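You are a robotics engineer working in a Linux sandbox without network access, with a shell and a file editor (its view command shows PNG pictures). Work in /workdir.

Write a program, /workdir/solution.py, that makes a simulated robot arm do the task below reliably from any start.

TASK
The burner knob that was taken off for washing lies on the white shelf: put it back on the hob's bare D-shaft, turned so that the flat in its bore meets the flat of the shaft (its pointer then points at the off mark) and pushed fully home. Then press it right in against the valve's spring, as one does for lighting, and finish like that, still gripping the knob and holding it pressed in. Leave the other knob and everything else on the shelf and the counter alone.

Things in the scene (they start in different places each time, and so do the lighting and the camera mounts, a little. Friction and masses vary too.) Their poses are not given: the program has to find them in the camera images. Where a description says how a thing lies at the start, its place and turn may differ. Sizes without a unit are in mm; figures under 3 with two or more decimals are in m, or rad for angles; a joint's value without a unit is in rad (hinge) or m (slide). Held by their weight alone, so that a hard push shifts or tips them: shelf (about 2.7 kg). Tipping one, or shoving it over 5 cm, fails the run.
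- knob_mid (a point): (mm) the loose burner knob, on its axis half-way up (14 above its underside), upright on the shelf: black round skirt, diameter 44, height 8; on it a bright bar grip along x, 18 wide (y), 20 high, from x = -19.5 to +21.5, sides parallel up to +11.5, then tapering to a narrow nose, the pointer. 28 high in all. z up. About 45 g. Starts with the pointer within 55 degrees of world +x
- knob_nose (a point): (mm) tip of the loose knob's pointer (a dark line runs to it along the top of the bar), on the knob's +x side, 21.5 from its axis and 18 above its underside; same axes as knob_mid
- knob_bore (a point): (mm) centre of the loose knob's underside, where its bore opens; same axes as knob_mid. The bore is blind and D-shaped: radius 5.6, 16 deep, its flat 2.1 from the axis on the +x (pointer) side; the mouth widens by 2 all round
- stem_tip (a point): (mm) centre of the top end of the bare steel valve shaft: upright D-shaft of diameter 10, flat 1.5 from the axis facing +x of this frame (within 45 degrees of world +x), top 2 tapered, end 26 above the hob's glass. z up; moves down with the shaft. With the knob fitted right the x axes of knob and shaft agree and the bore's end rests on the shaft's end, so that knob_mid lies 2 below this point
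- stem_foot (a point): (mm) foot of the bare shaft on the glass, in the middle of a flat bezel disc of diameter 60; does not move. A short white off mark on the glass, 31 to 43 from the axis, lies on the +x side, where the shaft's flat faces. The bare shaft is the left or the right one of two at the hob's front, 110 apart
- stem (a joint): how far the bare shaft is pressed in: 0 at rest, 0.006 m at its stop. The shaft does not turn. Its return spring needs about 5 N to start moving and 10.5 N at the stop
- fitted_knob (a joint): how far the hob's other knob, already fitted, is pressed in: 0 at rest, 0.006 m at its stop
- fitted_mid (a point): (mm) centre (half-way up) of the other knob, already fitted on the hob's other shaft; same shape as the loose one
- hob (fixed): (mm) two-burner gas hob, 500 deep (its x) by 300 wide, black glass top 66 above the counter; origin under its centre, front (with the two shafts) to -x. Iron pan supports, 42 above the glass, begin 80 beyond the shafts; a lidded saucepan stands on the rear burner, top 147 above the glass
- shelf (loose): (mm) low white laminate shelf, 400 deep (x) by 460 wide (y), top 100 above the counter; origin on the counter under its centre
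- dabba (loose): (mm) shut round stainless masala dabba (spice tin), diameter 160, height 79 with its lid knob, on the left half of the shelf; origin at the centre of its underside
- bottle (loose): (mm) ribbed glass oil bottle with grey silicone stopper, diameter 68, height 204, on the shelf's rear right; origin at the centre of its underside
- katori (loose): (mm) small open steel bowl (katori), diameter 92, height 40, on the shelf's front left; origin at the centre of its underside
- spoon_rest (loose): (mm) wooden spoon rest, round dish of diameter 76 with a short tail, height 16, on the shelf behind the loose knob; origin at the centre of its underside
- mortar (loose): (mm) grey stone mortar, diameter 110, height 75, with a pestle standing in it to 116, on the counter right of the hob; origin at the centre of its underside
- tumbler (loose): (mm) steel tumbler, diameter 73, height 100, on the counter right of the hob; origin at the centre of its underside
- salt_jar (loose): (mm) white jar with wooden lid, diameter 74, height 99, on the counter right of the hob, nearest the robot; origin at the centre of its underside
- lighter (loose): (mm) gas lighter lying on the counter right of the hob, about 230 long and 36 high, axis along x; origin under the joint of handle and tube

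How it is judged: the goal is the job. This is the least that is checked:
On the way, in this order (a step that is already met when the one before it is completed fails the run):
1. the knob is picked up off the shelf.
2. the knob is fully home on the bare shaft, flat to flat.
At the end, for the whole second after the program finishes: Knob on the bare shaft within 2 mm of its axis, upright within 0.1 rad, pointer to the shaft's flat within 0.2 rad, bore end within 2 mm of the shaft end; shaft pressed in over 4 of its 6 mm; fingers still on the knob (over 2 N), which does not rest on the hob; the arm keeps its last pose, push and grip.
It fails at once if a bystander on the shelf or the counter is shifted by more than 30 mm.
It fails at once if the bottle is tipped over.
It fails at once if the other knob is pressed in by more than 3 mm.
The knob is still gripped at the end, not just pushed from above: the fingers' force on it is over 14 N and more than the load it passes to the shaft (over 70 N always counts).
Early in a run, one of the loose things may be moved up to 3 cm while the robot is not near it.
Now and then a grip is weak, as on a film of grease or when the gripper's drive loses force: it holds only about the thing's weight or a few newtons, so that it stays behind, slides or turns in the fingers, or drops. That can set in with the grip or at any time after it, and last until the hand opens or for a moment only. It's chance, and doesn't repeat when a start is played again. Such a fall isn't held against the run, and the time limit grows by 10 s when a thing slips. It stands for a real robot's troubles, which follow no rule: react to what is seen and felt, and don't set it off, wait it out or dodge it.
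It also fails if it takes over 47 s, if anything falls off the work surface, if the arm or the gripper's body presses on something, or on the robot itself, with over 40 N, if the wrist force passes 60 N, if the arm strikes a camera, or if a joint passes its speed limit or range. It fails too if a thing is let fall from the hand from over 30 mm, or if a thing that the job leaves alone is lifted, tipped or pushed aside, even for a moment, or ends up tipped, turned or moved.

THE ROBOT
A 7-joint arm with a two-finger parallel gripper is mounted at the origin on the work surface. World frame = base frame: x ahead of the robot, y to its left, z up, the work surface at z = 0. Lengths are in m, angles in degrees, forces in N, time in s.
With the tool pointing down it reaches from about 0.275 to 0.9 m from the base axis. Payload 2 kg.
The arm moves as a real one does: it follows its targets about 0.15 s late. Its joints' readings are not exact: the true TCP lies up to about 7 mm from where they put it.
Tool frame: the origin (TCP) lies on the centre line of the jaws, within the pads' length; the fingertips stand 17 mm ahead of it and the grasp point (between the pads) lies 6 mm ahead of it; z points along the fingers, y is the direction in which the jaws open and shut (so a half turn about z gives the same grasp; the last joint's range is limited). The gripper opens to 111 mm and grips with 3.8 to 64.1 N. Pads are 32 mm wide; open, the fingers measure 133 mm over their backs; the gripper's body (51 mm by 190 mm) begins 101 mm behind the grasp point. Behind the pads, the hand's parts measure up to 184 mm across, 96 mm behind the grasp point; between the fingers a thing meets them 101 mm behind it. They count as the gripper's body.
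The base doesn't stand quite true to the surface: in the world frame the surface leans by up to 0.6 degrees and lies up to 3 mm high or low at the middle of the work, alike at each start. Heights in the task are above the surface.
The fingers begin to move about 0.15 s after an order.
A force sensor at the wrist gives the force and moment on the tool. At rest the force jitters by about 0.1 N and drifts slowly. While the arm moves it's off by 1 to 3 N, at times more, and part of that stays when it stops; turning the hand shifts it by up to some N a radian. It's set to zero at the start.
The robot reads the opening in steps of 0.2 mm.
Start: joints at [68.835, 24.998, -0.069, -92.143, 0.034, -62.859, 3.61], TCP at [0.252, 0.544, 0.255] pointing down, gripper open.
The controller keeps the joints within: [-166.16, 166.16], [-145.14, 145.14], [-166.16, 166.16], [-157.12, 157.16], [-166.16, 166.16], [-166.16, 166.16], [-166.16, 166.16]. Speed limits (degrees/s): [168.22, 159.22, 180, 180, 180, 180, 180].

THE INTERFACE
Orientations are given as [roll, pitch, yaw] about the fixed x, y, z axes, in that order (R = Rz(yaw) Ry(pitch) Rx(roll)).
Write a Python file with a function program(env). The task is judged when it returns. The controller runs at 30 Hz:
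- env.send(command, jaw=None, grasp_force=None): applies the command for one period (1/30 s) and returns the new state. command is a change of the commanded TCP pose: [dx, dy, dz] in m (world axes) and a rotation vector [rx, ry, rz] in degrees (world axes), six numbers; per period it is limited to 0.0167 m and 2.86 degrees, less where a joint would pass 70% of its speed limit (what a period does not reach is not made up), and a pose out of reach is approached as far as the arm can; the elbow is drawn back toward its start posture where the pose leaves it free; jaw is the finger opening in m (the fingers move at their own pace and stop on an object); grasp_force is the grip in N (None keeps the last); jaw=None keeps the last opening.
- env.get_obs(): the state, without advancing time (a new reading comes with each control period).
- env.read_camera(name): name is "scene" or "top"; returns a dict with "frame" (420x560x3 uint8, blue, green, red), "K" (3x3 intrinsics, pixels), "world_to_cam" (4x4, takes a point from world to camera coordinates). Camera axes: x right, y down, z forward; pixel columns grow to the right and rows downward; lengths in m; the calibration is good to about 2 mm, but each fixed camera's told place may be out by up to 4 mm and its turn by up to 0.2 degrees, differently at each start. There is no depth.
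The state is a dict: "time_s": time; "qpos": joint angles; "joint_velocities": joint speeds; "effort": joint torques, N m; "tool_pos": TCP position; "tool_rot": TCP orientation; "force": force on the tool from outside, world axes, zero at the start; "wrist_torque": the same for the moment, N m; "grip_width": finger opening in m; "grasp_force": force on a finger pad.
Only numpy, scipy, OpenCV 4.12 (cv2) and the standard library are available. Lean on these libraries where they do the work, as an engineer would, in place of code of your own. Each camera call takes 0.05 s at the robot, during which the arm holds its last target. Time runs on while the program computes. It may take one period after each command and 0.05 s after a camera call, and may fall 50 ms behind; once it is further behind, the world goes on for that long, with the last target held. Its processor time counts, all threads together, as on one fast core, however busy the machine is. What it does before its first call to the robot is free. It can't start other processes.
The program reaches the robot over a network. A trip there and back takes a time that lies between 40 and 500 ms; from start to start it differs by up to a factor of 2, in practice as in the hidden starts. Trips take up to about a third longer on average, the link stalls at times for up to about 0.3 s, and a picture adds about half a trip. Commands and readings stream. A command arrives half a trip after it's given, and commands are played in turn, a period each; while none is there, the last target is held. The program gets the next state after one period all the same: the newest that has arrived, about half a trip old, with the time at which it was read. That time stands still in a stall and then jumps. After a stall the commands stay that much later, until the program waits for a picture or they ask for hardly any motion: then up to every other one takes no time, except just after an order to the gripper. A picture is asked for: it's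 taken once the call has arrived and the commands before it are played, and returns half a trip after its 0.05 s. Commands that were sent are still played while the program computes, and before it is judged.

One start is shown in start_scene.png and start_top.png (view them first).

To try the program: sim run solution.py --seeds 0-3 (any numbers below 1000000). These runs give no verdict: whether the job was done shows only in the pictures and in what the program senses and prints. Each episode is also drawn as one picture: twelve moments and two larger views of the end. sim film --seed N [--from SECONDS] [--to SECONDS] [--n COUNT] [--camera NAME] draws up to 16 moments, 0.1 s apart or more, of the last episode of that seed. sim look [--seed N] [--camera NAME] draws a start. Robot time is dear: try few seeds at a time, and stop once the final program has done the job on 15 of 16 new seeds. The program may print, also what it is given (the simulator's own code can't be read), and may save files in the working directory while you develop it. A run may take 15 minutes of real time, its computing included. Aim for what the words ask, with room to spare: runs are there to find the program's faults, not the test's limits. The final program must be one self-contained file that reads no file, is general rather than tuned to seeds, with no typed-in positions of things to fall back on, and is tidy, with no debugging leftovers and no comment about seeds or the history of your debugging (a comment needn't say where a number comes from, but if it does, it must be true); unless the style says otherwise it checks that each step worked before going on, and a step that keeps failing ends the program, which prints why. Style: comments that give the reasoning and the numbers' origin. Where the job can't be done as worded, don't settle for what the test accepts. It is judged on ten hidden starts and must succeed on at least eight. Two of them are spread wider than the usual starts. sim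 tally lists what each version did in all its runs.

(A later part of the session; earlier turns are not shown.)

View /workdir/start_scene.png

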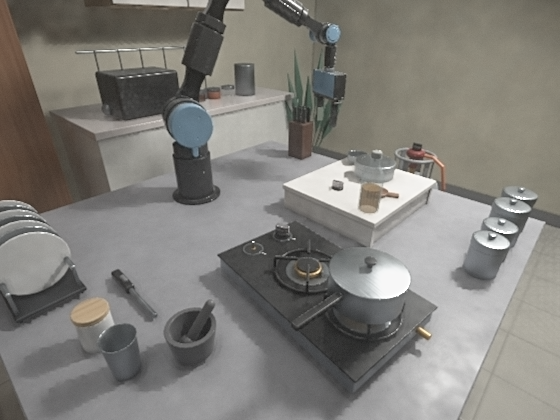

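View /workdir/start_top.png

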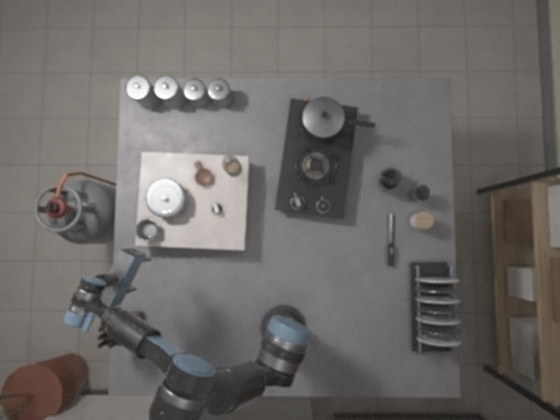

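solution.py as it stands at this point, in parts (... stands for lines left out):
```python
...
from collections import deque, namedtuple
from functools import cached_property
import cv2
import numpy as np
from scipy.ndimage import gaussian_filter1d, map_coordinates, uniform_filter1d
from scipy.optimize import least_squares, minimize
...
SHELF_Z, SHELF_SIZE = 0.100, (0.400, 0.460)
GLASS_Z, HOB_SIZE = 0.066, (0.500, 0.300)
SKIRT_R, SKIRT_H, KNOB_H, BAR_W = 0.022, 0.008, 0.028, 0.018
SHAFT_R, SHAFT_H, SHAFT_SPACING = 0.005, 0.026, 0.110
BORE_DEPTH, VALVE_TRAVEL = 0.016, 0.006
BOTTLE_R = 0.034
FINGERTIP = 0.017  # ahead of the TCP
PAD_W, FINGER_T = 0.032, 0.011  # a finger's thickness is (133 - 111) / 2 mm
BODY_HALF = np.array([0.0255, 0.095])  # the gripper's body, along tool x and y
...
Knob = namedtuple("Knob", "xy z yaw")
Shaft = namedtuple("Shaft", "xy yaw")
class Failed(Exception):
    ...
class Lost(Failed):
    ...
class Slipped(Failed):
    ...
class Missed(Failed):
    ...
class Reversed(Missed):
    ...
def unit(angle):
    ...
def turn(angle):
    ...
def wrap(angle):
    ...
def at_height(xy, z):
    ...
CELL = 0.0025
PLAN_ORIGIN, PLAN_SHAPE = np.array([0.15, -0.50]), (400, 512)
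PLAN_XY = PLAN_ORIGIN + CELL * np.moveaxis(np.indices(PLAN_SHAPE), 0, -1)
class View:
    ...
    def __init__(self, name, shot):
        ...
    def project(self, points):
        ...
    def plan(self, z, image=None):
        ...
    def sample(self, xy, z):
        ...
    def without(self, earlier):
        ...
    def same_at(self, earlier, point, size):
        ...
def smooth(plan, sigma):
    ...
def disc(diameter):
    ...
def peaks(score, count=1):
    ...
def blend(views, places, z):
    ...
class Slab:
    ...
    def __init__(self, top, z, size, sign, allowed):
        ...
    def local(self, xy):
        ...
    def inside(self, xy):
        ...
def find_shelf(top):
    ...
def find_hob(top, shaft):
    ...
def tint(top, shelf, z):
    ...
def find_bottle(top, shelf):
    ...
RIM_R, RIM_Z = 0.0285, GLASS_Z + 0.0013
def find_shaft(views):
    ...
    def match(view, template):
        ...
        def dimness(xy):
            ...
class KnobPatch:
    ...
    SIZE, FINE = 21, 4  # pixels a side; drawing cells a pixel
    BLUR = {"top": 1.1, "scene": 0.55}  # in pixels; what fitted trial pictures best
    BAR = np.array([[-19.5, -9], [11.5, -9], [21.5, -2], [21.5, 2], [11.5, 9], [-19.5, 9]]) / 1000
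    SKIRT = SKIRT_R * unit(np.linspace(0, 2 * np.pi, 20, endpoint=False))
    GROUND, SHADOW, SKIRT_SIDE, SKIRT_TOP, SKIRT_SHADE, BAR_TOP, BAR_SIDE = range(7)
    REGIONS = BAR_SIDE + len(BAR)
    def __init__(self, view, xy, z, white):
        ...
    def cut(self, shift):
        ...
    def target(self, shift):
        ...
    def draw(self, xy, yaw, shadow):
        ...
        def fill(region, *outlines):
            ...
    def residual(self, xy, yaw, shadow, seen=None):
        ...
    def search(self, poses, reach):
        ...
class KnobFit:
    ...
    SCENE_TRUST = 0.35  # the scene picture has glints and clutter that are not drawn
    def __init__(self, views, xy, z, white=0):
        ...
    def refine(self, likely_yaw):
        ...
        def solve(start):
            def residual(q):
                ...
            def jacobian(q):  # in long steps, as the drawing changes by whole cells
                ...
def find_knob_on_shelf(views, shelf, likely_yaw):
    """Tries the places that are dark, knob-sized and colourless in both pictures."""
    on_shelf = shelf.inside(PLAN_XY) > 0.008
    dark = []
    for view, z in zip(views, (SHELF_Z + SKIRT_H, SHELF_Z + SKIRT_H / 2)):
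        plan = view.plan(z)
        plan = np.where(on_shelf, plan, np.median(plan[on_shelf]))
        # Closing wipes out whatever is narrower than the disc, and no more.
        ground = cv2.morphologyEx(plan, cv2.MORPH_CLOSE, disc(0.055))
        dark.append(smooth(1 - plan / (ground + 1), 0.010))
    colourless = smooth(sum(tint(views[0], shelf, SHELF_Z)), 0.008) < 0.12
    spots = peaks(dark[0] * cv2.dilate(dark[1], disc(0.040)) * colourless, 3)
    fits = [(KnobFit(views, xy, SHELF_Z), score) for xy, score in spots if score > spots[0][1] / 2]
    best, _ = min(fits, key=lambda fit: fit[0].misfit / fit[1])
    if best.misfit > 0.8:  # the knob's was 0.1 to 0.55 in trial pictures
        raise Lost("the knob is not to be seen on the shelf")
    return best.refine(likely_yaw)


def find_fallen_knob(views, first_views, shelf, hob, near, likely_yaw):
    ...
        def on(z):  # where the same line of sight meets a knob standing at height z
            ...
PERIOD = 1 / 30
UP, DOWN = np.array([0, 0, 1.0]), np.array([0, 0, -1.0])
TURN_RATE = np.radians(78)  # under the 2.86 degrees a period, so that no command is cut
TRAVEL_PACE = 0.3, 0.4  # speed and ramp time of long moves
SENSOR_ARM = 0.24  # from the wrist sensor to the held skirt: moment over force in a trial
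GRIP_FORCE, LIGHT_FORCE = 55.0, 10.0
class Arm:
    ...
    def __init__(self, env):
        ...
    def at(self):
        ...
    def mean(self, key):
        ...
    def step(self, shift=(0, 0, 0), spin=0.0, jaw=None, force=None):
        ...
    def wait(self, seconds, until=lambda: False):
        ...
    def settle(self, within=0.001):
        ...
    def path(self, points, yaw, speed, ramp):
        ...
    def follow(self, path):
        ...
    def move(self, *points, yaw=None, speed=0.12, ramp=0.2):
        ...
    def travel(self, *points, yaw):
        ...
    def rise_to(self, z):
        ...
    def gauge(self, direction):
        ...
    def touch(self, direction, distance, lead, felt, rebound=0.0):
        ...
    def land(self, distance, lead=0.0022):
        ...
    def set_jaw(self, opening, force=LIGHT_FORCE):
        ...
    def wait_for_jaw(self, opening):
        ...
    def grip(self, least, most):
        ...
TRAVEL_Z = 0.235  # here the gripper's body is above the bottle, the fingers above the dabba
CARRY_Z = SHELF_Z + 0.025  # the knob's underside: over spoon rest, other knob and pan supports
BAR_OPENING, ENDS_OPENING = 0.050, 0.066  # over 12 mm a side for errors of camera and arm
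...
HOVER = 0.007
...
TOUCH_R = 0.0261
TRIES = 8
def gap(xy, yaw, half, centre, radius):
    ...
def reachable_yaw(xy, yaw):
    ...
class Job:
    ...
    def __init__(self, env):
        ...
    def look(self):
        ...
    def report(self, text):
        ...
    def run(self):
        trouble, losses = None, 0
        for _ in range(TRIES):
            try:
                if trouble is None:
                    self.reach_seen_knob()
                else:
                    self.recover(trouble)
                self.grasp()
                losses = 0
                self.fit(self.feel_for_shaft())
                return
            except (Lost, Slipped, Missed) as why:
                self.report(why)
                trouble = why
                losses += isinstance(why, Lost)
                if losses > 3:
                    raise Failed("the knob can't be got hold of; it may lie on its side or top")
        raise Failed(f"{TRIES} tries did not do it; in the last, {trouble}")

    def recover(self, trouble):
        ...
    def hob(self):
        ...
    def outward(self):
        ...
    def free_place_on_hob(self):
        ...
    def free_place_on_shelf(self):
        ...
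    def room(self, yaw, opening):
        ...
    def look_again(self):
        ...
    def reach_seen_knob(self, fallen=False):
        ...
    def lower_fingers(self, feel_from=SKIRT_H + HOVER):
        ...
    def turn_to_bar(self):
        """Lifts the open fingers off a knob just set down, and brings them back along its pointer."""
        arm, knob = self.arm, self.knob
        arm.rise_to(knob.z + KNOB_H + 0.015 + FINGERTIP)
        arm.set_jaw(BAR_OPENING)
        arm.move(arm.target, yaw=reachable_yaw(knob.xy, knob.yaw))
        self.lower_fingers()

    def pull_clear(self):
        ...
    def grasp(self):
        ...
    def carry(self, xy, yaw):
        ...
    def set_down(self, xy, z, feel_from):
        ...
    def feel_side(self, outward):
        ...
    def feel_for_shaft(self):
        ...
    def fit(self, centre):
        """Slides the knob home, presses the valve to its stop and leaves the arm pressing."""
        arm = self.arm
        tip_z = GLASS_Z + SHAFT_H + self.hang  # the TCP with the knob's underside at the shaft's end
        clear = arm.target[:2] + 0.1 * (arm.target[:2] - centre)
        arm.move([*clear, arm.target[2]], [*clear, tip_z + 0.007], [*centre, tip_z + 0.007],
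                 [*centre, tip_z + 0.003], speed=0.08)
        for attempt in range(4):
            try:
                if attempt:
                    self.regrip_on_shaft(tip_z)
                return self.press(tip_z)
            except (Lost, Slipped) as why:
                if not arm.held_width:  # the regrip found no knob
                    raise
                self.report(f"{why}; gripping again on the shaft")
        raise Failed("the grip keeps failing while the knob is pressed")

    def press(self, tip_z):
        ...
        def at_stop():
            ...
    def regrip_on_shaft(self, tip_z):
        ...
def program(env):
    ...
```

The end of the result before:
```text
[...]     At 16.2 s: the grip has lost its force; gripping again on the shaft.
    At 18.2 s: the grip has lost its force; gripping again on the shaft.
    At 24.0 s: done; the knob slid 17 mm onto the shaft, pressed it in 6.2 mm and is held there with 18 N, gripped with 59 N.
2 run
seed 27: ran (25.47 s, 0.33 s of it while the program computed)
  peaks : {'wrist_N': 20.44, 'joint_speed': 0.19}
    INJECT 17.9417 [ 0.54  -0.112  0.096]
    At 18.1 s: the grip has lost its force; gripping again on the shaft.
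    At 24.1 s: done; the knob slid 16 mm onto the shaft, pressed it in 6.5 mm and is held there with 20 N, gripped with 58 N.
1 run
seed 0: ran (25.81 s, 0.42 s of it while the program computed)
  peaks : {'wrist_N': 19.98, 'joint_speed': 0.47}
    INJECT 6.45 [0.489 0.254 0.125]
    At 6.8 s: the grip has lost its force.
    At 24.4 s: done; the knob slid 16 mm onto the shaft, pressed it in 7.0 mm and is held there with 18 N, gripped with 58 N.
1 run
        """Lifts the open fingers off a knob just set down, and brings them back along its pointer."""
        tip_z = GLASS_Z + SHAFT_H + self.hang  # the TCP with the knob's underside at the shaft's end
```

```bash
cd /workdir; python3 - <<'E'
s=open('solution.py').read()
def rep(a,b):
    global s
    assert s.count(a)==1,a
    s=s.replace(a,b)
rep('"""Lifts the open fingers off a knob just set down, and brings them back along its pointer."""','"""Lifts the open fingers off a knob just set down, and lowers them along its pointer."""')
rep("  # the TCP with the knob's underside at the shaft's end","  # the TCP with the knob's underside at the tip")
rep("for xy, score in spots if score > spots[0][1] / 2]\n    best, _ = min(fits, key=lambda fit: fit[0].misfit / fit[1])","for xy, score in spots if score >= spots[0][1] / 2]\n    best, _ = max(fits, key=lambda fit: fit[1] / fit[0].misfit)")
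rep('''                if losses > 3:
                    raise Failed("the knob can't be got hold of; it may lie on its side or top")''','''                if losses > 3:  # in a row, without a grip between them
                    raise Failed("the knob can't be picked up; it may lie on its side or top")''')
open('solution.py','w').write(s)
E
awk 'length>100' solution.py; grep -n DBG solution.py; sed -n '/^# -* arm/,$p' solution.py
```

```text
# ------------------------------------------------------------------------ arm

PERIOD = 1 / 30
UP, DOWN = np.array([0, 0, 1.0]), np.array([0, 0, -1.0])
TURN_RATE = np.radians(78)  # under the 2.86 degrees a period, so that no command is cut
TRAVEL_PACE = 0.3, 0.4  # speed and ramp time of long moves
SENSOR_ARM = 0.24  # from the wrist sensor to the held skirt: moment over force in a trial
GRIP_FORCE, LIGHT_FORCE = 55.0, 10.0


class Arm:
    """Moves the hand, always pointing down, and watches the grip at every step."""

    def __init__(self, env):
        self.env = env
        self.state = env.get_obs()
        self.recent = deque([self.state], maxlen=4)
        # Commands are changes of pose, so the commanded pose is tracked here.
        self.target = np.array(self.state["tool_pos"], float)
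        self.yaw = np.radians(self.state["tool_rot"][2])
        self.held_width = None  # the opening when the knob was gripped; None for an empty hand
        self.mind_force = False
        self.last_free = None  # the last reported TCP before a touch was felt

    @property
    def at(self):
        return np.array(self.state["tool_pos"])

    def mean(self, key):
        return np.mean([state[key] for state in self.recent], axis=0)

    def step(self, shift=(0, 0, 0), spin=0.0, jaw=None, force=None):
        self.target = self.target + shift
        self.yaw += spin
        self.state = self.env.send([*shift, 0, 0, np.degrees(spin)], jaw=jaw, grasp_force=force)
        self.recent.append(self.state)
        if self.held_width is None:
            return
        if self.state["grip_width"] < self.held_width / 2:
            raise Lost("the knob has left the fingers")
        # In trials a sound grip read 55 N or more, a failing one under 30.
        if self.mind_force and self.state["grasp_force"] < 0.7 * GRIP_FORCE:
            raise Slipped("the grip has lost its force")

    def wait(self, seconds, until=lambda: False):
        """Holds still until the condition is met, or the time is up; says if it was met."""
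        for _ in range(round(seconds / PERIOD)):
            self.step()
            if until():
                return True
        return False

    def settle(self, within=0.001):
        self.wait(1.2, lambda: all(np.linalg.norm(state["tool_pos"] - self.target) < within
                                   for state in self.recent))

    def path(self, points, yaw, speed, ramp):
        """Rows of x, y, z, yaw, one a period: an even pace, with ramps that also round corners."""
        points = np.vstack([self.target, points])
        length = np.r_[0, np.cumsum(np.linalg.norm(np.diff(points, axis=0), axis=1) + 1e-9)]
        steps = int(max(length[-1] / speed, abs(yaw - self.yaw) / TURN_RATE) / PERIOD) + 2
        along = np.linspace(0, length[-1], steps)
        rows = np.column_stack([np.interp(along, length, axis) for axis in points.T]
                               + [np.linspace(self.yaw, yaw, steps)])
        half = round(ramp / PERIOD / 2)
        rows = np.pad(rows, ((half, half), (0, 0)), mode="edge")
        return uniform_filter1d(rows, 2 * half + 1, axis=0, mode="nearest")[1:]

    def follow(self, path):
        for *point, yaw in path:
            self.step(point - self.target, yaw - self.yaw)

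    def move(self, *points, yaw=None, speed=0.12, ramp=0.2):
        self.follow(self.path(points, self.yaw if yaw is None else yaw, speed, ramp))

    def travel(self, *points, yaw):
        self.follow(self.path(points, yaw, *TRAVEL_PACE))

    def rise_to(self, z):
        if self.target[2] < z:
            self.move([*self.target[:2], z], speed=0.2, ramp=0.35)

    def gauge(self, direction):
        """Zeroes a gauge of the force that opposes motion in a direction, down or level.

        The force reading wanders by some N between moves, hence the zeroing. A level
        force is read from its moment, which showed a tenth of the noise.
        """
        if direction[2]:
            key, axis = "force", -direction
        else:
            key, axis = "wrist_torque", np.cross(UP, direction) / SENSOR_ARM
        zero = self.mean(key)
        return lambda: (self.state[key] - zero) @ axis

    def touch(self, direction, distance, lead, felt, rebound=0.0):
        """Advances until felt() and gives the TCP there, or None after the whole distance.

        The target never runs more than `lead` ahead of the last reported place. That
        bounds the force however late the link is: the arm gave up to 16 N a mm of lead
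        downward and 2 to 4 N a mm sideways in trials. It also sets the pace, at one
        lead in about 0.3 s. On contact the target goes back at once to `rebound` short
        of it, before the controller builds up force.
        """
        end = self.target @ direction + distance
        self.last_free = self.at
        for _ in range(round((1.0 + distance / lead) / PERIOD)):
            if felt():
                contact = self.at
                self.step(direction * ((contact - self.target) @ direction - rebound))
                return contact
            self.last_free = self.at
            if self.at @ direction > end - 0.001:
                break
            room = min(self.at @ direction + lead, end) - self.target @ direction
            self.step(direction * np.clip(room, 0, lead / 8))
        return None

    def land(self, distance, lead=0.0022):
        """Comes down gently on something hard; gives the TCP's z there, or None."""
        push = self.gauge(DOWN)
        contact = self.touch(DOWN, distance, lead, lambda: push() > 3, rebound=0.0006)
        return None if contact is None else contact[2]

    def set_jaw(self, opening, force=LIGHT_FORCE):
        self.held_width = None
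        self.step(jaw=opening, force=force)

    def wait_for_jaw(self, opening):
        return self.wait(1.2, lambda: abs(self.state["grip_width"] - opening) < 0.0015)

    def grip(self, least, most):
        """Closes the hand, and checks that the knob is in it by the opening that is left."""
        self.set_jaw(0.0, GRIP_FORCE)
        self.wait(1.2, lambda: self.mean("grasp_force") > 0.8 * GRIP_FORCE)
        width = self.state["grip_width"]
        if not least < width < most:
            raise Lost(f"the fingers closed to {1000 * width:.1f} mm, which is not the knob")
        self.held_width, self.mind_force = width, True


# ------------------------------------------------------------------------ job

TRAVEL_Z = 0.235  # here the gripper's body is above the bottle, the fingers above the dabba
CARRY_Z = SHELF_Z + 0.025  # the knob's underside: over spoon rest, other knob and pan supports
BAR_OPENING, ENDS_OPENING = 0.050, 0.066  # over 12 mm a side for errors of camera and arm
# The fingers close this far above the skirt: beside the bar even if the height is off by 7 mm.
HOVER = 0.007
# Between the axes when the skirt touches the shaft's round side. The sizes give 27 mm;
# touches from three sides, as the arm reported them, gave 25.9 to 26.5 in trials.
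TOUCH_R = 0.0261
TRIES = 8


def gap(xy, yaw, half, centre, radius):
    """From a rectangle with the given centre, yaw and half sizes to a circle."""
    outside = np.maximum(np.abs((centre - xy) @ turn(yaw)) - half, 0)
    return np.linalg.norm(outside) - radius


def reachable_yaw(xy, yaw):
    """Keeps the last joint in range. The closing jaws turn the knob by the little that is cut."""
    bearing = np.arctan2(xy[1], xy[0])
    return bearing + np.clip(wrap(yaw - bearing), -np.radians(155), np.radians(155))


class Job:
    """The hand's x axis is kept along the knob's pointer, except in `pull_clear`."""

    def __init__(self, env):
        self.env, self.arm = env, Arm(env)
        self.first_views = self.views = self.look()
        top = self.views[0]
        self.shaft = find_shaft(self.views)
        self.shelf = find_shelf(top)
        self.bottle = find_bottle(top, self.shelf)
        self.knob = find_knob_on_shelf(self.views, self.shelf, likely_yaw=0.0)
        self.knob_home = self.knob.xy
        self.hang = None  # the reported TCP's height above the knob's underside, once gripped
        self.twist = 0.0  # the held knob's yaw less the hand's

    def look(self):
        return [View(name, self.env.read_camera(name)) for name in ("top", "scene")]

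    def report(self, text):
        print(f"At {self.arm.state['time_s']:.1f} s: {text}.")

    def run(self):
        trouble, losses = None, 0
        for _ in range(TRIES):
            try:
                if trouble is None:
                    self.reach_seen_knob()
                else:
                    self.recover(trouble)
                self.grasp()
                losses = 0
                self.fit(self.feel_for_shaft())
                return
            except (Lost, Slipped, Missed) as why:
                self.report(why)
                trouble = why
                losses += isinstance(why, Lost)
                if losses > 3:  # in a row, without a grip between them
                    raise Failed("the knob can't be picked up; it may lie on its side or top")
        raise Failed(f"{TRIES} tries did not do it; in the last, {trouble}")

    def recover(self, trouble):
        """Ends with the knob standing somewhere and the open fingers around its bar."""
        arm = self.arm
        in_place = np.linalg.norm(arm.target[:2] - self.knob.xy) < 0.010
        if isinstance(trouble, Lost):
            if in_place and arm.held_width and not self.twist:  # it stayed behind at the lift
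                arm.set_jaw(BAR_OPENING)
                arm.wait_for_jaw(BAR_OPENING)
                self.lower_fingers(feel_from=KNOB_H + 0.003)
            else:
                self.look_again()
                self.reach_seen_knob(fallen=self.hang is not None)
            return

        if in_place:
            place = arm.target[:2], self.knob.z
        elif np.linalg.norm(arm.target[:2] - self.knob_home) < 0.08:
            place = self.free_place_on_shelf()
        else:
            place = self.free_place_on_hob()
        self.set_down(*place, feel_from=0.016)  # it may have slid down most of its 20 mm bar
        if isinstance(trouble, Reversed):
            self.knob = self.knob._replace(yaw=wrap(self.knob.yaw + np.pi))
            self.turn_to_bar()
        elif isinstance(trouble, Missed):  # gripping it in the same place would not help
            self.look_again()
            self.reach_seen_knob()

    # --- where things are

    @cached_property
    def hob(self):
        """Found only when a mishap calls for it."""
        return find_hob(self.first_views[0], self.shaft)

    def outward(self):
        """The direction across the hob that leads from the bare shaft away from the other one."""
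        return unit(self.hob.yaw + np.pi / 2) * np.sign(self.hob.local(self.shaft.xy)[1])

    def free_place_on_hob(self):
        """On the glass, half-way between the bare shaft's bezel and the hob's edge."""
        return self.shaft.xy + 0.064 * self.outward(), GLASS_Z

    def free_place_on_shelf(self):
        """Where the knob lay, moved to the front until the hand can turn beside the bottle."""
        xy = self.knob_home
        while np.linalg.norm(xy - self.bottle) < np.linalg.norm(BODY_HALF) + BOTTLE_R + 0.04:
            xy = xy - 0.01 * unit(self.shelf.yaw)
        return xy, SHELF_Z

    def room(self, yaw, opening):
        """What the hand, around the knob at this yaw, leaves free to the things nearby."""
        xy = self.knob.xy
        fingers = np.array([PAD_W / 2, opening / 2 + FINGER_T])
        gaps = [gap(xy, yaw, BODY_HALF, self.bottle, BOTTLE_R)]
        if self.knob.z == GLASS_Z:
            other = self.shaft.xy - SHAFT_SPACING * self.outward()
            gaps += [gap(xy, yaw, fingers, self.shaft.xy, 0),  # brushing the bare shaft is harmless
                     gap(xy, yaw, fingers, other, SKIRT_R)]
        elif self.knob.z < GLASS_Z:
            corners = xy + fingers * [[1, 1], [1, -1], [-1, 1], [-1, -1]] @ turn(yaw).T
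            gaps += [-slab.inside(corners).max() for slab in (self.shelf, self.hob)]
        return min(gaps)

    def look_again(self):
        """Takes the empty hand out of both cameras' way and finds the knob anew."""
        arm = self.arm
        if arm.held_width:  # it fell, not far from where the hand now is
            self.knob = self.knob._replace(xy=arm.at[:2], yaw=arm.yaw + self.twist)
        arm.set_jaw(BAR_OPENING)
        arm.rise_to(TRAVEL_Z)
        arm.travel([*(self.knob.xy + [-0.17, 0.10]), TRAVEL_Z], yaw=0.0)
        arm.settle(0.02)
        self.views = self.look()
        if self.hang is None:  # not yet gripped: it, the bottle or the shelf may have been moved
            self.shelf = find_shelf(self.views[0])
            self.bottle = find_bottle(self.views[0], self.shelf)
            self.knob = find_knob_on_shelf(self.views, self.shelf, self.knob.yaw)
            self.knob_home = self.knob.xy
        else:
            self.knob = find_fallen_knob(self.views, self.first_views, self.shelf, self.hob,
                                         self.knob.xy, self.knob.yaw)

    # --- handling the knob

    def reach_seen_knob(self, fallen=False):
        """Brings the open fingers down around the bar of a knob that was found in the pictures."""
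        arm, knob = self.arm, self.knob
        yaw, opening = knob.yaw, BAR_OPENING
        across = yaw - np.copysign(np.pi / 2, yaw)
        cramped = self.room(yaw, opening) < min(0.015, self.room(across, ENDS_OPENING))
        if cramped:
            yaw, opening = across, ENDS_OPENING
        room = self.room(yaw, opening)
        arm.set_jaw(opening)
        arm.travel([*knob.xy, TRAVEL_Z], yaw=reachable_yaw(knob.xy, yaw))

        if self.views is self.first_views:
            # Things may be moved while the hand is far off, so their places are checked
            # from close by. The scene camera still sees in under the hand.
            arm.move([*knob.xy, knob.z + 0.10], speed=0.2)
            scene = View("scene", self.env.read_camera("scene"))
            watched = [([*knob.xy, knob.z + KNOB_H / 2], 13)]
            if room < 0.05:
                watched.append(([*self.bottle, SHELF_Z + 0.03], 27))
            if not all(scene.same_at(self.views[1], *thing) for thing in watched):
                raise Lost("the shelf does not look as it did at the start")

        if fallen:  # it may lean, or lie so near a wall that a finger lands on that
            wall = SHELF_Z - knob.z if room < 0.008 else 0
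            self.lower_fingers(feel_from=max(KNOB_H, wall) + 0.010)
        else:
            self.lower_fingers()
        if cramped:
            self.pull_clear()
            self.turn_to_bar()

    def lower_fingers(self, feel_from=SKIRT_H + HOVER):
        """Lowers the fingertips to just above the skirt, by feel below the given height."""
        arm, knob = self.arm, self.knob
        arm.move([*knob.xy, knob.z + feel_from + FINGERTIP], speed=0.2, ramp=0.3)
        arm.settle(0.003)
        rest = feel_from - SKIRT_H - HOVER
        if rest > 0.001 and arm.land(rest, lead=0.003) is not None:
            raise Lost("the fingers came down on something")

    def turn_to_bar(self):
        """Lifts the open fingers off a knob just set down, and lowers them along its pointer."""
        arm, knob = self.arm, self.knob
        arm.rise_to(knob.z + KNOB_H + 0.015 + FINGERTIP)
        arm.set_jaw(BAR_OPENING)
        arm.move(arm.target, yaw=reachable_yaw(knob.xy, knob.yaw))
        self.lower_fingers()

    def pull_clear(self):
        """Takes a cramped knob by the bar's ends, with the hand turned across, to a free place."""
        arm, knob = self.arm, self.knob
        arm.grip(0.036, 0.047)  # the bar is 41 mm long, the skirt 44 mm across
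        self.hang, self.twist = arm.target[2] - knob.z, wrap(knob.yaw - arm.yaw)
        place = self.free_place_on_shelf() if knob.z == SHELF_Z else self.free_place_on_hob()
        self.set_down(*place, feel_from=0.008)

    def grasp(self):
        """Grips the bar with the fingertips seated on the skirt.

        That tells how high the knob hangs, and lets the press pass through the
        fingertips rather than rest on friction.
        """
        arm = self.arm
        loose = BAR_W + 0.004  # centres and aligns the knob, but leaves the fingers free to slide
        arm.set_jaw(loose)
        if not arm.wait_for_jaw(loose):
            raise Lost("the fingers met something wider than the bar")
        seat_z = arm.land(arm.target[2] - (self.knob.z + SKIRT_H + FINGERTIP) + 0.007)
        if seat_z is None:
            raise Lost("the fingertips found no skirt")
        arm.grip(BAR_W - 0.002, BAR_W + 0.002)
        self.hang, self.twist = seat_z - self.knob.z, 0.0

    def carry(self, xy, yaw):
        """Takes the knob over a place, swerving toward the robot as far as the bottle demands."""
        arm, z = self.arm, CARRY_Z + self.hang
        arm.rise_to(z)
        start = arm.target[:2]
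        wanted = min(0.04, gap(start, arm.yaw, BODY_HALF, self.bottle, BOTTLE_R) - 0.002)
        best, best_room = None, -np.inf
        for swerve in np.arange(0, 0.17, 0.04):
            first = start - [swerve, 0]
            middle = (start + xy) / 2
            if swerve:
                middle[0] = min(middle[0], first[0])
            path = arm.path(at_height([first, middle, xy], z), yaw, *TRAVEL_PACE)
            room = min(gap(row[:2], row[3], BODY_HALF, self.bottle, BOTTLE_R) for row in path)
            if room > best_room:
                best, best_room = path, room
            if room > wanted:
                break
        arm.follow(best)

    def set_down(self, xy, z, feel_from):
        """Stands the knob on a surface at height z and opens the fingers around it."""
        arm = self.arm
        arm.mind_force = False
        if np.linalg.norm(xy - arm.target[:2]) > 0.001:
            self.carry(xy, arm.yaw)
        else:  # should the knob have stayed behind, that must show before the hand comes down
            arm.wait(0.3)
        if arm.target[2] > z + feel_from + self.hang:
            arm.move([*xy, z + feel_from + self.hang])
        arm.settle(0.002)
        landed = arm.land(arm.target[2] - (z + self.hang) + 0.007)
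        self.knob = Knob(xy, z, wrap(arm.yaw + self.twist))
        opening = arm.state["grip_width"] + 0.016
        arm.set_jaw(opening)
        arm.wait_for_jaw(opening)
        if landed is None:
            raise Lost("the knob met no surface when it was set down")

    # --- fitting it

    def feel_side(self, outward):
        """Touches the shaft with the skirt, coming from one side; gives the TCP's xy there."""
        arm, inward = self.arm, np.r_[-outward, 0]
        arm.settle(0.003)
        push = arm.gauge(inward)
        contact = arm.touch(inward, 0.030, 0.0055, lambda: push() > 1.2)
        if contact is None:
            raise Missed("the skirt did not meet the shaft")
        # The commands still on their way push on a little. In trials a firm grip stopped
        # the hand within 0.5 mm; a weak one lets the knob slide or swing.
        if arm.wait(0.25, lambda: (arm.at - contact) @ inward > 0.002):
            raise Slipped("the knob gave way in the fingers")
        return contact[:2]

    def feel_for_shaft(self):
        """Gives the TCP's xy at which the bore is over the shaft.

        The shaft is touched on its left and its back, which are round; the flat faces ahead.
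        """
        arm, centre = self.arm, self.shaft.xy
        ahead, left = turn(self.shaft.yaw).T
        z = GLASS_Z + SHAFT_H + self.hang - 0.008  # the skirt is then below the shaft's taper
        wide = TOUCH_R + 0.016  # the pictures' place was out by up to 10 mm in trials

        self.carry(centre + wide * left, self.shaft.yaw)
        arm.move([*(centre + wide * left), z], speed=0.15)
        first = self.feel_side(left)
        centre = first - TOUCH_R * left
        around = centre + [(TOUCH_R + 0.010) * left, wide * (0.8 * left - ahead), -wide * ahead]
        arm.move(*at_height(around, z), speed=0.15)
        second = self.feel_side(-ahead)

        # The shaft's axis is one touching radius from both.
        centre = least_squares(lambda c: np.linalg.norm([first, second] - c, axis=1) - TOUCH_R,
                               second + TOUCH_R * ahead).x
        if np.linalg.norm(centre - self.shaft.xy) > 0.020:
            raise Missed("the shaft was not felt where it was seen")
        return centre

    def fit(self, centre):
        """Slides the knob home, presses the valve to its stop and leaves the arm pressing."""
        arm = self.arm
        tip_z = GLASS_Z + SHAFT_H + self.hang  # the TCP with the knob's underside at the tip
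        clear = arm.target[:2] + 0.1 * (arm.target[:2] - centre)
        arm.move([*clear, arm.target[2]], [*clear, tip_z + 0.007], [*centre, tip_z + 0.007],
                 [*centre, tip_z + 0.003], speed=0.08)
        for attempt in range(4):
            try:
                if attempt:
                    self.regrip_on_shaft(tip_z)
                return self.press(tip_z)
            except (Lost, Slipped) as why:
                if not arm.held_width:  # the regrip found no knob
                    raise
                self.report(f"{why}; gripping again on the shaft")
        raise Failed("the grip keeps failing while the knob is pressed")

    def press(self, tip_z):
        """Goes down from wherever the knob is over or on the shaft, to the valve's stop."""
        arm, (x, y) = self.arm, self.arm.target[:2]
        stop_z = tip_z - BORE_DEPTH - VALVE_TRAVEL
        arm.settle(0.001)
        push = arm.gauge(DOWN)
        back, right = (arm.gauge(np.r_[axis, 0]) for axis in turn(self.shaft.yaw).T)

        def at_stop():
            # In trials a knob the right way round went on with 2 N sideways at most. One
            # back to front could be forced on too, but pushed the hand back with 8 N.
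            if back() > 5:
                raise Reversed("the shaft pushes the knob back, so its flat is on the wrong side")
            if np.hypot(back(), right()) > 6:
                raise Missed("the knob binds on the shaft")
            return push() > 14  # the spring gives 10.5 N at most

        # The valve's spring cushions the first contact, so this much can be brisk.
        if arm.touch(DOWN, arm.target[2] - stop_z, 0.005, lambda: push() > 3) is None:
            raise Missed("the knob did not meet the shaft")
        met_z = arm.last_free[2]  # a stall of the link may have reported the contact itself late
        arm.move([x, y, met_z - VALVE_TRAVEL + 0.001], speed=0.03, ramp=0.1)
        stop = arm.touch(DOWN, arm.target[2] - stop_z + 0.006, 0.002, at_stop)
        # The lean of the counter and the arm's errors shifted the stop by under 3 mm in
        # trials. A knob that sits on the shaft's end stops 12 mm high or more.
        if stop is None or abs(stop[2] - stop_z) > 0.0045:
            raise Missed(f"the knob stopped {1000 * (tip_z - arm.at[2]):.0f} mm down the shaft, "
                         "not 22")
        arm.move([x, y, stop[2] - 0.0007], ramp=0.1)  # a little lead keeps the valve on its stop
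        arm.wait(0.6)
        if push() < 10:
            raise Slipped("the valve is not held in")
        self.report(f"done; the knob slid {1000 * (tip_z - met_z):.0f} mm onto the shaft, "
                    f"pressed it in {1000 * (met_z - arm.at[2]):.1f} mm and is held there with "
                    f"{push():.0f} N, gripped with {arm.state['grasp_force']:.0f} N")

    def regrip_on_shaft(self, tip_z):
        """Lets the shaft hold the knob while the fingers open and seat on the skirt again."""
        arm = self.arm
        home_z, opening = tip_z - BORE_DEPTH, BAR_W + 0.014
        arm.set_jaw(opening)
        arm.rise_to(home_z + 0.003)
        arm.wait_for_jaw(opening)
        arm.settle()
        if arm.land(arm.target[2] - home_z + 0.006) is None:
            self.knob = self.knob._replace(xy=arm.at[:2], yaw=arm.yaw)
            raise Lost("the knob is not on the shaft")
        arm.grip(BAR_W - 0.002, BAR_W + 0.002)
        arm.rise_to(arm.target[2] + 0.004)  # off the spring, so that the gauges can be zeroed


def program(env):
    try:
        Job(env).run()
    except Failed as why:
        print(f"Giving up: {why}.")
```

```bash
cd /workdir; python3 - <<'E'
s=open('solution.py').read()
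def rep(a,b):
    global s
    assert s.count(a)==1,a
    s=s.replace(a,b)
rep('''        arm.travel([*(self.knob.xy + [-0.17, 0.10]), TRAVEL_Z], yaw=0.0)
''','''        # Toward the robot and to the left, but not much behind where the hand started,
        # and well outside the 0.275 within which the arm can't reach.
        x = max(self.knob.xy[0] - 0.17, 0.22)
        y = self.knob.xy[1] + 0.10
        if np.hypot(x, y) < 0.32:
            y = np.sqrt(0.32 ** 2 - x ** 2)
        arm.travel([x, y, TRAVEL_Z], yaw=0.0)
''')
rep("a sound grip read 55 N or more, a failing one under 30","a sound grip read about 55 to 65 N, a failing one under 30")
rep('''            # In trials a knob the right way round went on with 2 N sideways at most. One
''','''            # In trials a knob the right way round went on with some 2 N sideways. One
''')
open('solution.py','w').write(s)
E
sim run solution.py --seeds 100-115 | grep -v "printed:" | sed 's/(forces smoothed.*limit)//' | tee final.txt
```

```text
seed 100: ran (20.02 s, 0.83 s of it while the program computed)
  peaks : {'wrist_N': 22.35, 'joint_speed': 0.2}
    At 18.6 s: done; the knob slid 18 mm onto the shaft, pressed it in 6.5 mm and is held there with 22 N, gripped with 56 N.
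seed 101: ran (20.78 s, 0.83 s of it while the program computed)
  peaks : {'wrist_N': 18.22, 'joint_speed': 0.32}
    At 19.4 s: done; the knob slid 18 mm onto the shaft, pressed it in 6.4 mm and is held there with 18 N, gripped with 55 N.
seed 102: ran (21.06 s, 0.98 s of it while the program computed)
  peaks : {'wrist_N': 25.93, 'joint_speed': 0.18}
    At 19.7 s: done; the knob slid 16 mm onto the shaft, pressed it in 6.5 mm and is held there with 25 N, gripped with 58 N.
seed 103: ran (23.72 s, 1.08 s of it while the program computed)
  peaks : {'wrist_N': 18.24, 'joint_speed': 0.37}
    At 22.3 s: done; the knob slid 17 mm onto the shaft, pressed it in 6.4 mm and is held there with 17 N, gripped with 55 N.
seed 104: ran (20.88 s, 0.53 s of it while the program computed)
  peaks : {'wrist_N': 30.36, 'joint_speed': 0.19}
    At 19.5 s: done; the knob slid 17 mm onto the shaft, pressed it in 6.5 mm and is held there with 19 N, gripped with 59 N.
seed 105: ran (20.82 s, 0.69 s of it while the program computed)
  peaks : {'wrist_N': 22.27, 'joint_speed': 0.19}
    At 19.4 s: done; the knob slid 17 mm onto the shaft, pressed it in 6.9 mm and is held there with 22 N, gripped with 57 N.
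seed 106: ran (21.26 s, 0.43 s of it while the program computed)
  peaks : {'wrist_N': 18.8, 'joint_speed': 0.24}
    At 19.9 s: done; the knob slid 17 mm onto the shaft, pressed it in 7.1 mm and is held there with 18 N, gripped with 55 N.
seed 107: ran (18.87 s, 0.62 s of it while the program computed)
  peaks : {'wrist_N': 26.91, 'joint_speed': 0.4}
    At 17.5 s: done; the knob slid 17 mm onto the shaft, pressed it in 6.3 mm and is held there with 19 N, gripped with 57 N.
seed 108: ran (22.32 s, 0.31 s of it while the program computed)
  peaks : {'wrist_N': 18.64, 'joint_speed': 0.49}
    At 6.2 s: the grip has lost its force.
    At 20.9 s: done; the knob slid 16 mm onto the shaft, pressed it in 6.4 mm and is held there with 16 N, gripped with 55 N.
seed 109: ran (21.26 s, 0.79 s of it while the program computed)
  peaks : {'wrist_N': 21.94, 'joint_speed': 0.18}
    At 19.9 s: done; the knob slid 17 mm onto the shaft, pressed it in 6.3 mm and is held there with 22 N, gripped with 56 N.
seed 110: ran (21.47 s, 0.99 s of it while the program computed)
  peaks : {'wrist_N': 22.08, 'joint_speed': 0.19}
    At 20.1 s: done; the knob slid 18 mm onto the shaft, pressed it in 6.4 mm and is held there with 21 N, gripped with 56 N.
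seed 111: ran (19.81 s, 0.41 s of it while the program computed)
  peaks : {'wrist_N': 40.54, 'joint_speed': 0.41}
    At 18.4 s: done; the knob slid 17 mm onto the shaft, pressed it in 6.8 mm and is held there with 19 N, gripped with 57 N.
seed 112: ran (31.14 s, 1.02 s of it while the program computed)
  peaks : {'wrist_N': 24.88, 'joint_speed': 0.19}
    At 11.2 s: the grip has lost its force.
    At 29.7 s: done; the knob slid 16 mm onto the shaft, pressed it in 6.4 mm and is held there with 24 N, gripped with 60 N.
seed 113: ran (30.14 s, 0.85 s of it while the program computed)
  peaks : {'wrist_N': 31.7, 'joint_speed': 0.4}
    At 28.7 s: done; the knob slid 17 mm onto the shaft, pressed it in 6.8 mm and is held there with 23 N, gripped with 55 N.
seed 114: ran (19.56 s, 0.47 s of it while the program computed)
  peaks : {'wrist_N': 19.95, 'joint_speed': 0.19}
    At 18.2 s: done; the knob slid 17 mm onto the shaft, pressed it in 6.3 mm and is held there with 19 N, gripped with 56 N.
seed 115: ran (19.88 s, 1.0 s of it while the program computed)
  peaks : {'wrist_N': 29.13, 'joint_speed': 0.31}
    At 18.5 s: done; the knob slid 18 mm onto the shaft, pressed it in 6.3 mm and is held there with 22 N, gripped with 59 N.
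seed 100 drawn, picture: /workdir/pics/film_136_100.png
seed 101 drawn, picture: /workdir/pics/film_136_101.png
seed 102 drawn, picture: /workdir/pics/film_136_102.png
seed 103 drawn, picture: /workdir/pics/film_136_103.png
seed 104 drawn, picture: /workdir/pics/film_136_104.png
seed 105 drawn, picture: /workdir/pics/film_136_105.png
seed 106 drawn, picture: /workdir/pics/film_136_106.png
seed 107 drawn, picture: /workdir/pics/film_136_107.png
seed 108 drawn, picture: /workdir/pics/film_136_108.png
seed 109 drawn, picture: /workdir/pics/film_136_109.png
seed 110 drawn, picture: /workdir/pics/film_136_110.png
seed 111 drawn, picture: /workdir/pics/film_136_111.png
seed 112 drawn, picture: /workdir/pics/film_136_112.png
seed 113 drawn, picture: /workdir/pics/film_136_113.png
seed 114 drawn, picture: /workdir/pics/film_136_114.png
seed 115 drawn, picture: /workdir/pics/film_136_115.png
16 run
```

```bash
cd /workdir; python3 - <<'E'
import cv2,numpy as np
T=[]
for s in range(100,116):
    a=cv2.imread('pics/film_136_%d.png'%s)
    f,l=a[0:225,0:300],a[450:675,900:1200]
    g=lambda x:cv2.cvtColor(x,cv2.COLOR_BGR2GRAY)
    d=np.dstack([g(l),g(l),g(f)])[65:215,20:270]
    d=cv2.resize(d,None,fx=1.9,fy=1.9,interpolation=2);cv2.putText(d,str(s),(3,280),0,.6,(0,255,255),2);T.append(d)
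cv2.imwrite('c.png',np.vstack([np.hstack(T[i:i+4]) for i in range(0,16,4)]))
E
sim tally | tail -30
```

View /workdir/c.png

View /workdir/pics/film_136_113.png

```text
versions 1-8: 107 runs
version 9, dev.py: 1 runs, on seeds 13; peak wrist force 23 N, highest fall 92 mm, largest shift of a thing to be left alone 0 mm
version 10, dev.py: 1 runs, on seeds 12; peak wrist force 43 N, highest fall 7 mm, largest shift of a thing to be left alone 0 mm
version 11, dev.py: 1 runs, on seeds 15; peak wrist force 20 N, highest fall 0 mm, largest shift of a thing to be left alone 0 mm
version 12, dev.py: 1 runs, on seeds 8; peak wrist force 21 N, highest fall 0 mm, largest shift of a thing to be left alone 0 mm
version 13, dev.py: 1 runs, on seeds 15; peak wrist force 21 N, highest fall 1 mm, largest shift of a thing to be left alone 0 mm
version 14, dev.py: 1 runs, on seeds 8; peak wrist force 22 N, highest fall 0 mm, largest shift of a thing to be left alone 0 mm
version 15, dev.py: 1 runs, on seeds 21; peak wrist force 24 N, highest fall 0 mm, largest shift of a thing to be left alone 0 mm
version 16, dev.py: 2 runs, on seeds 12,25; peak wrist force 36 N, highest fall 35 mm, largest shift of a thing to be left alone 0 mm
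version 17, dev.py: 2 runs, on seeds 15,26; peak wrist force 25 N, highest fall 1 mm, largest shift of a thing to be left alone 0 mm
version 18, dev.py: 1 runs, on seeds 27; peak wrist force 20 N, highest fall 0 mm, largest shift of a thing to be left alone 0 mm
version 19, dev.py: 1 runs, on seeds 0; peak wrist force 20 N, highest fall 0 mm, largest shift of a thing to be left alone 0 mm
version 20, solution.py as it stands: 16 runs, on seeds 100-115; peak wrist force 40 N, highest fall 0 mm, largest shift of a thing to be left alone 0 mm
```

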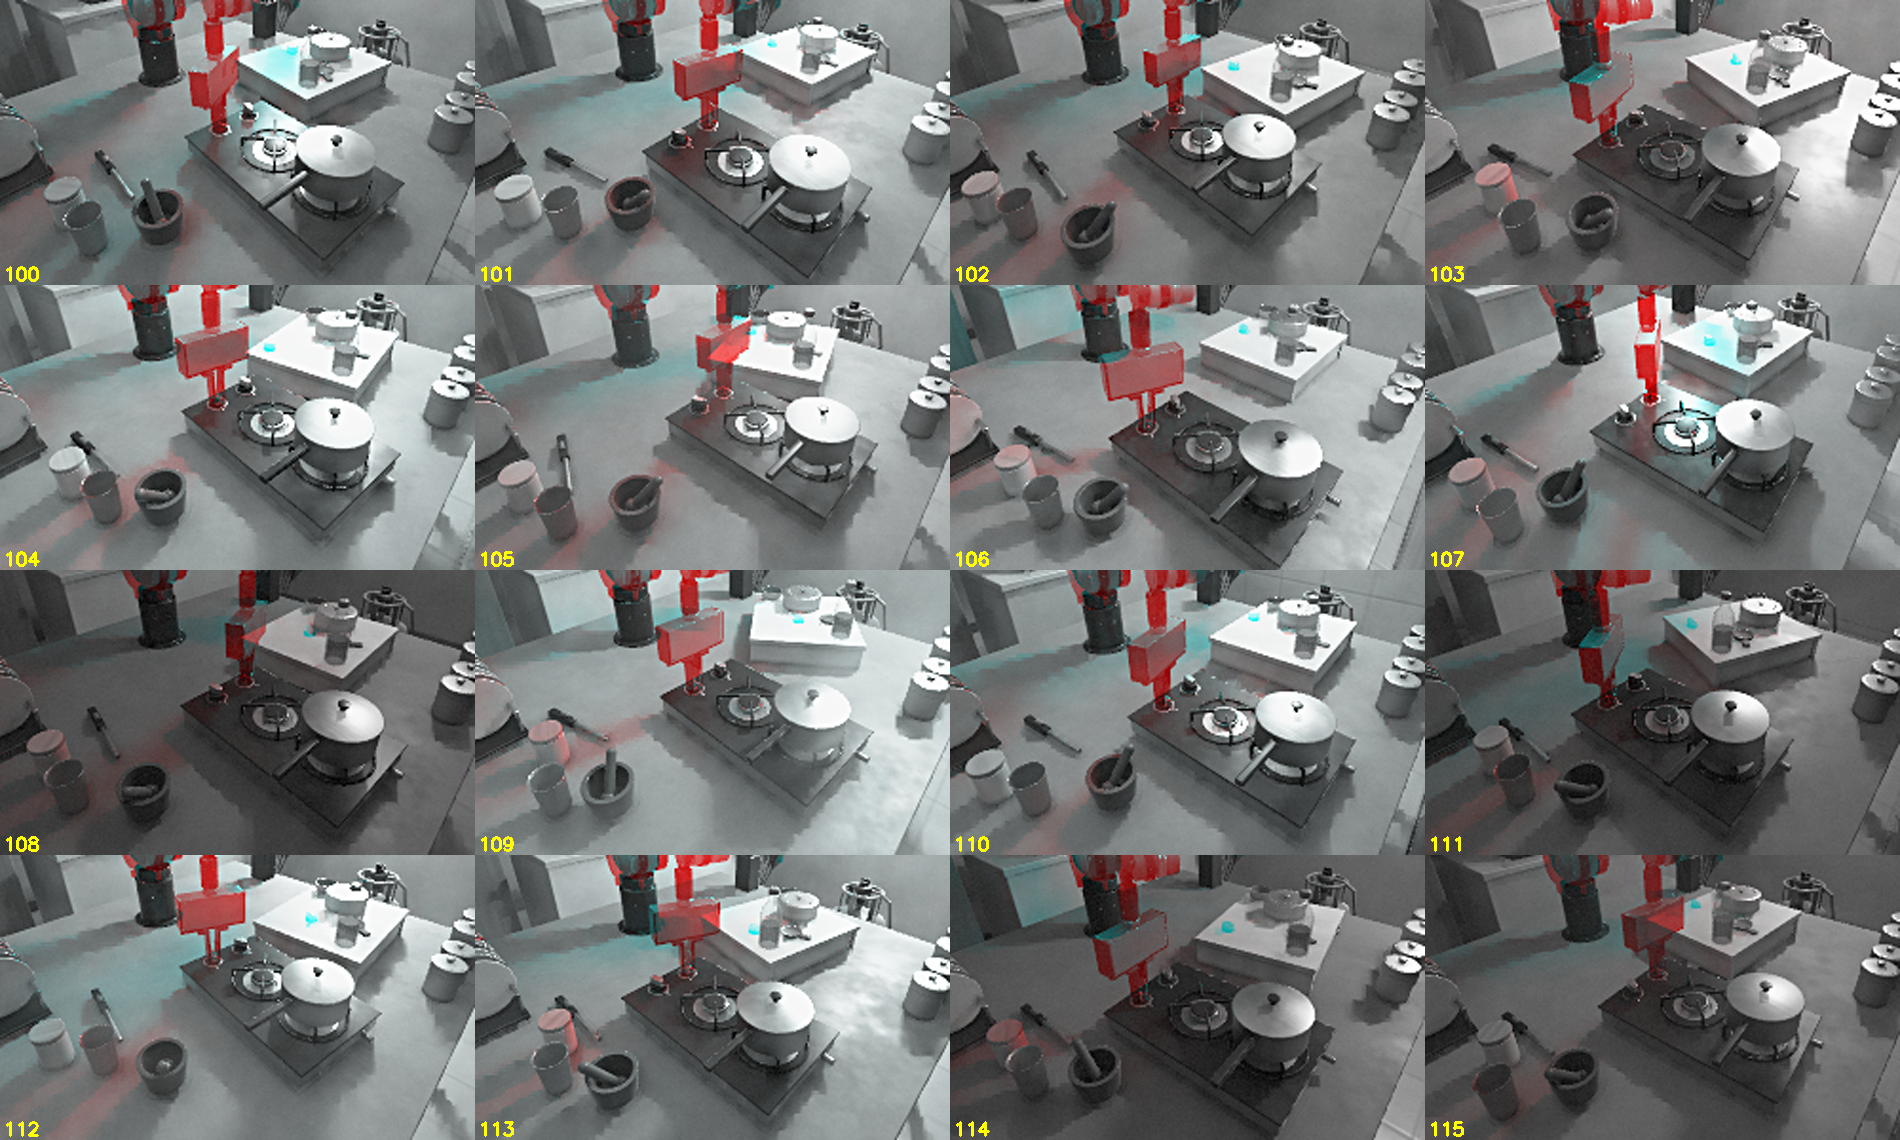

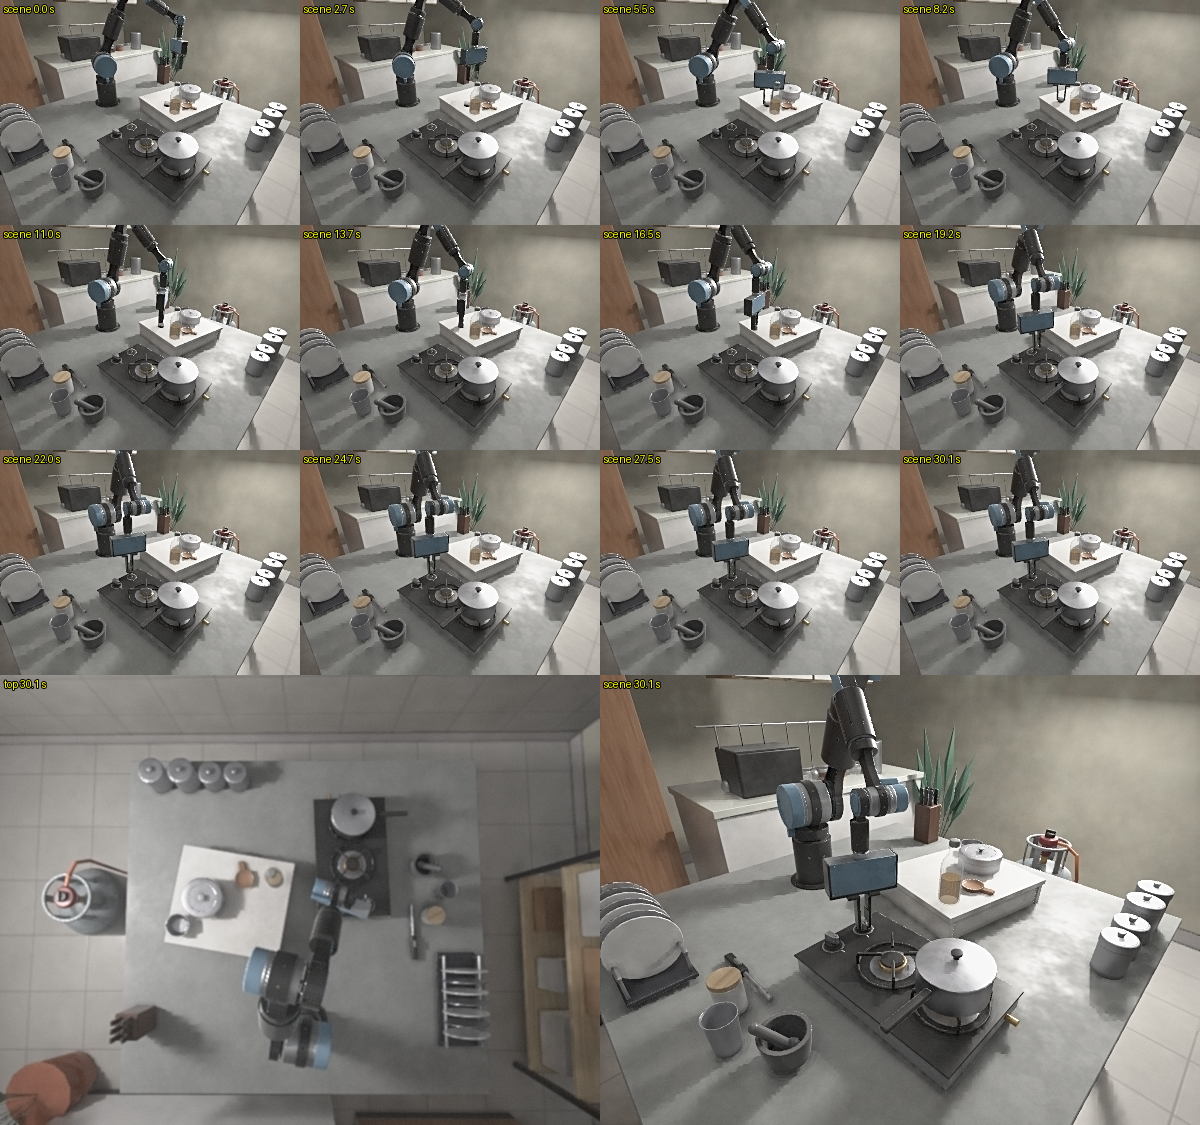

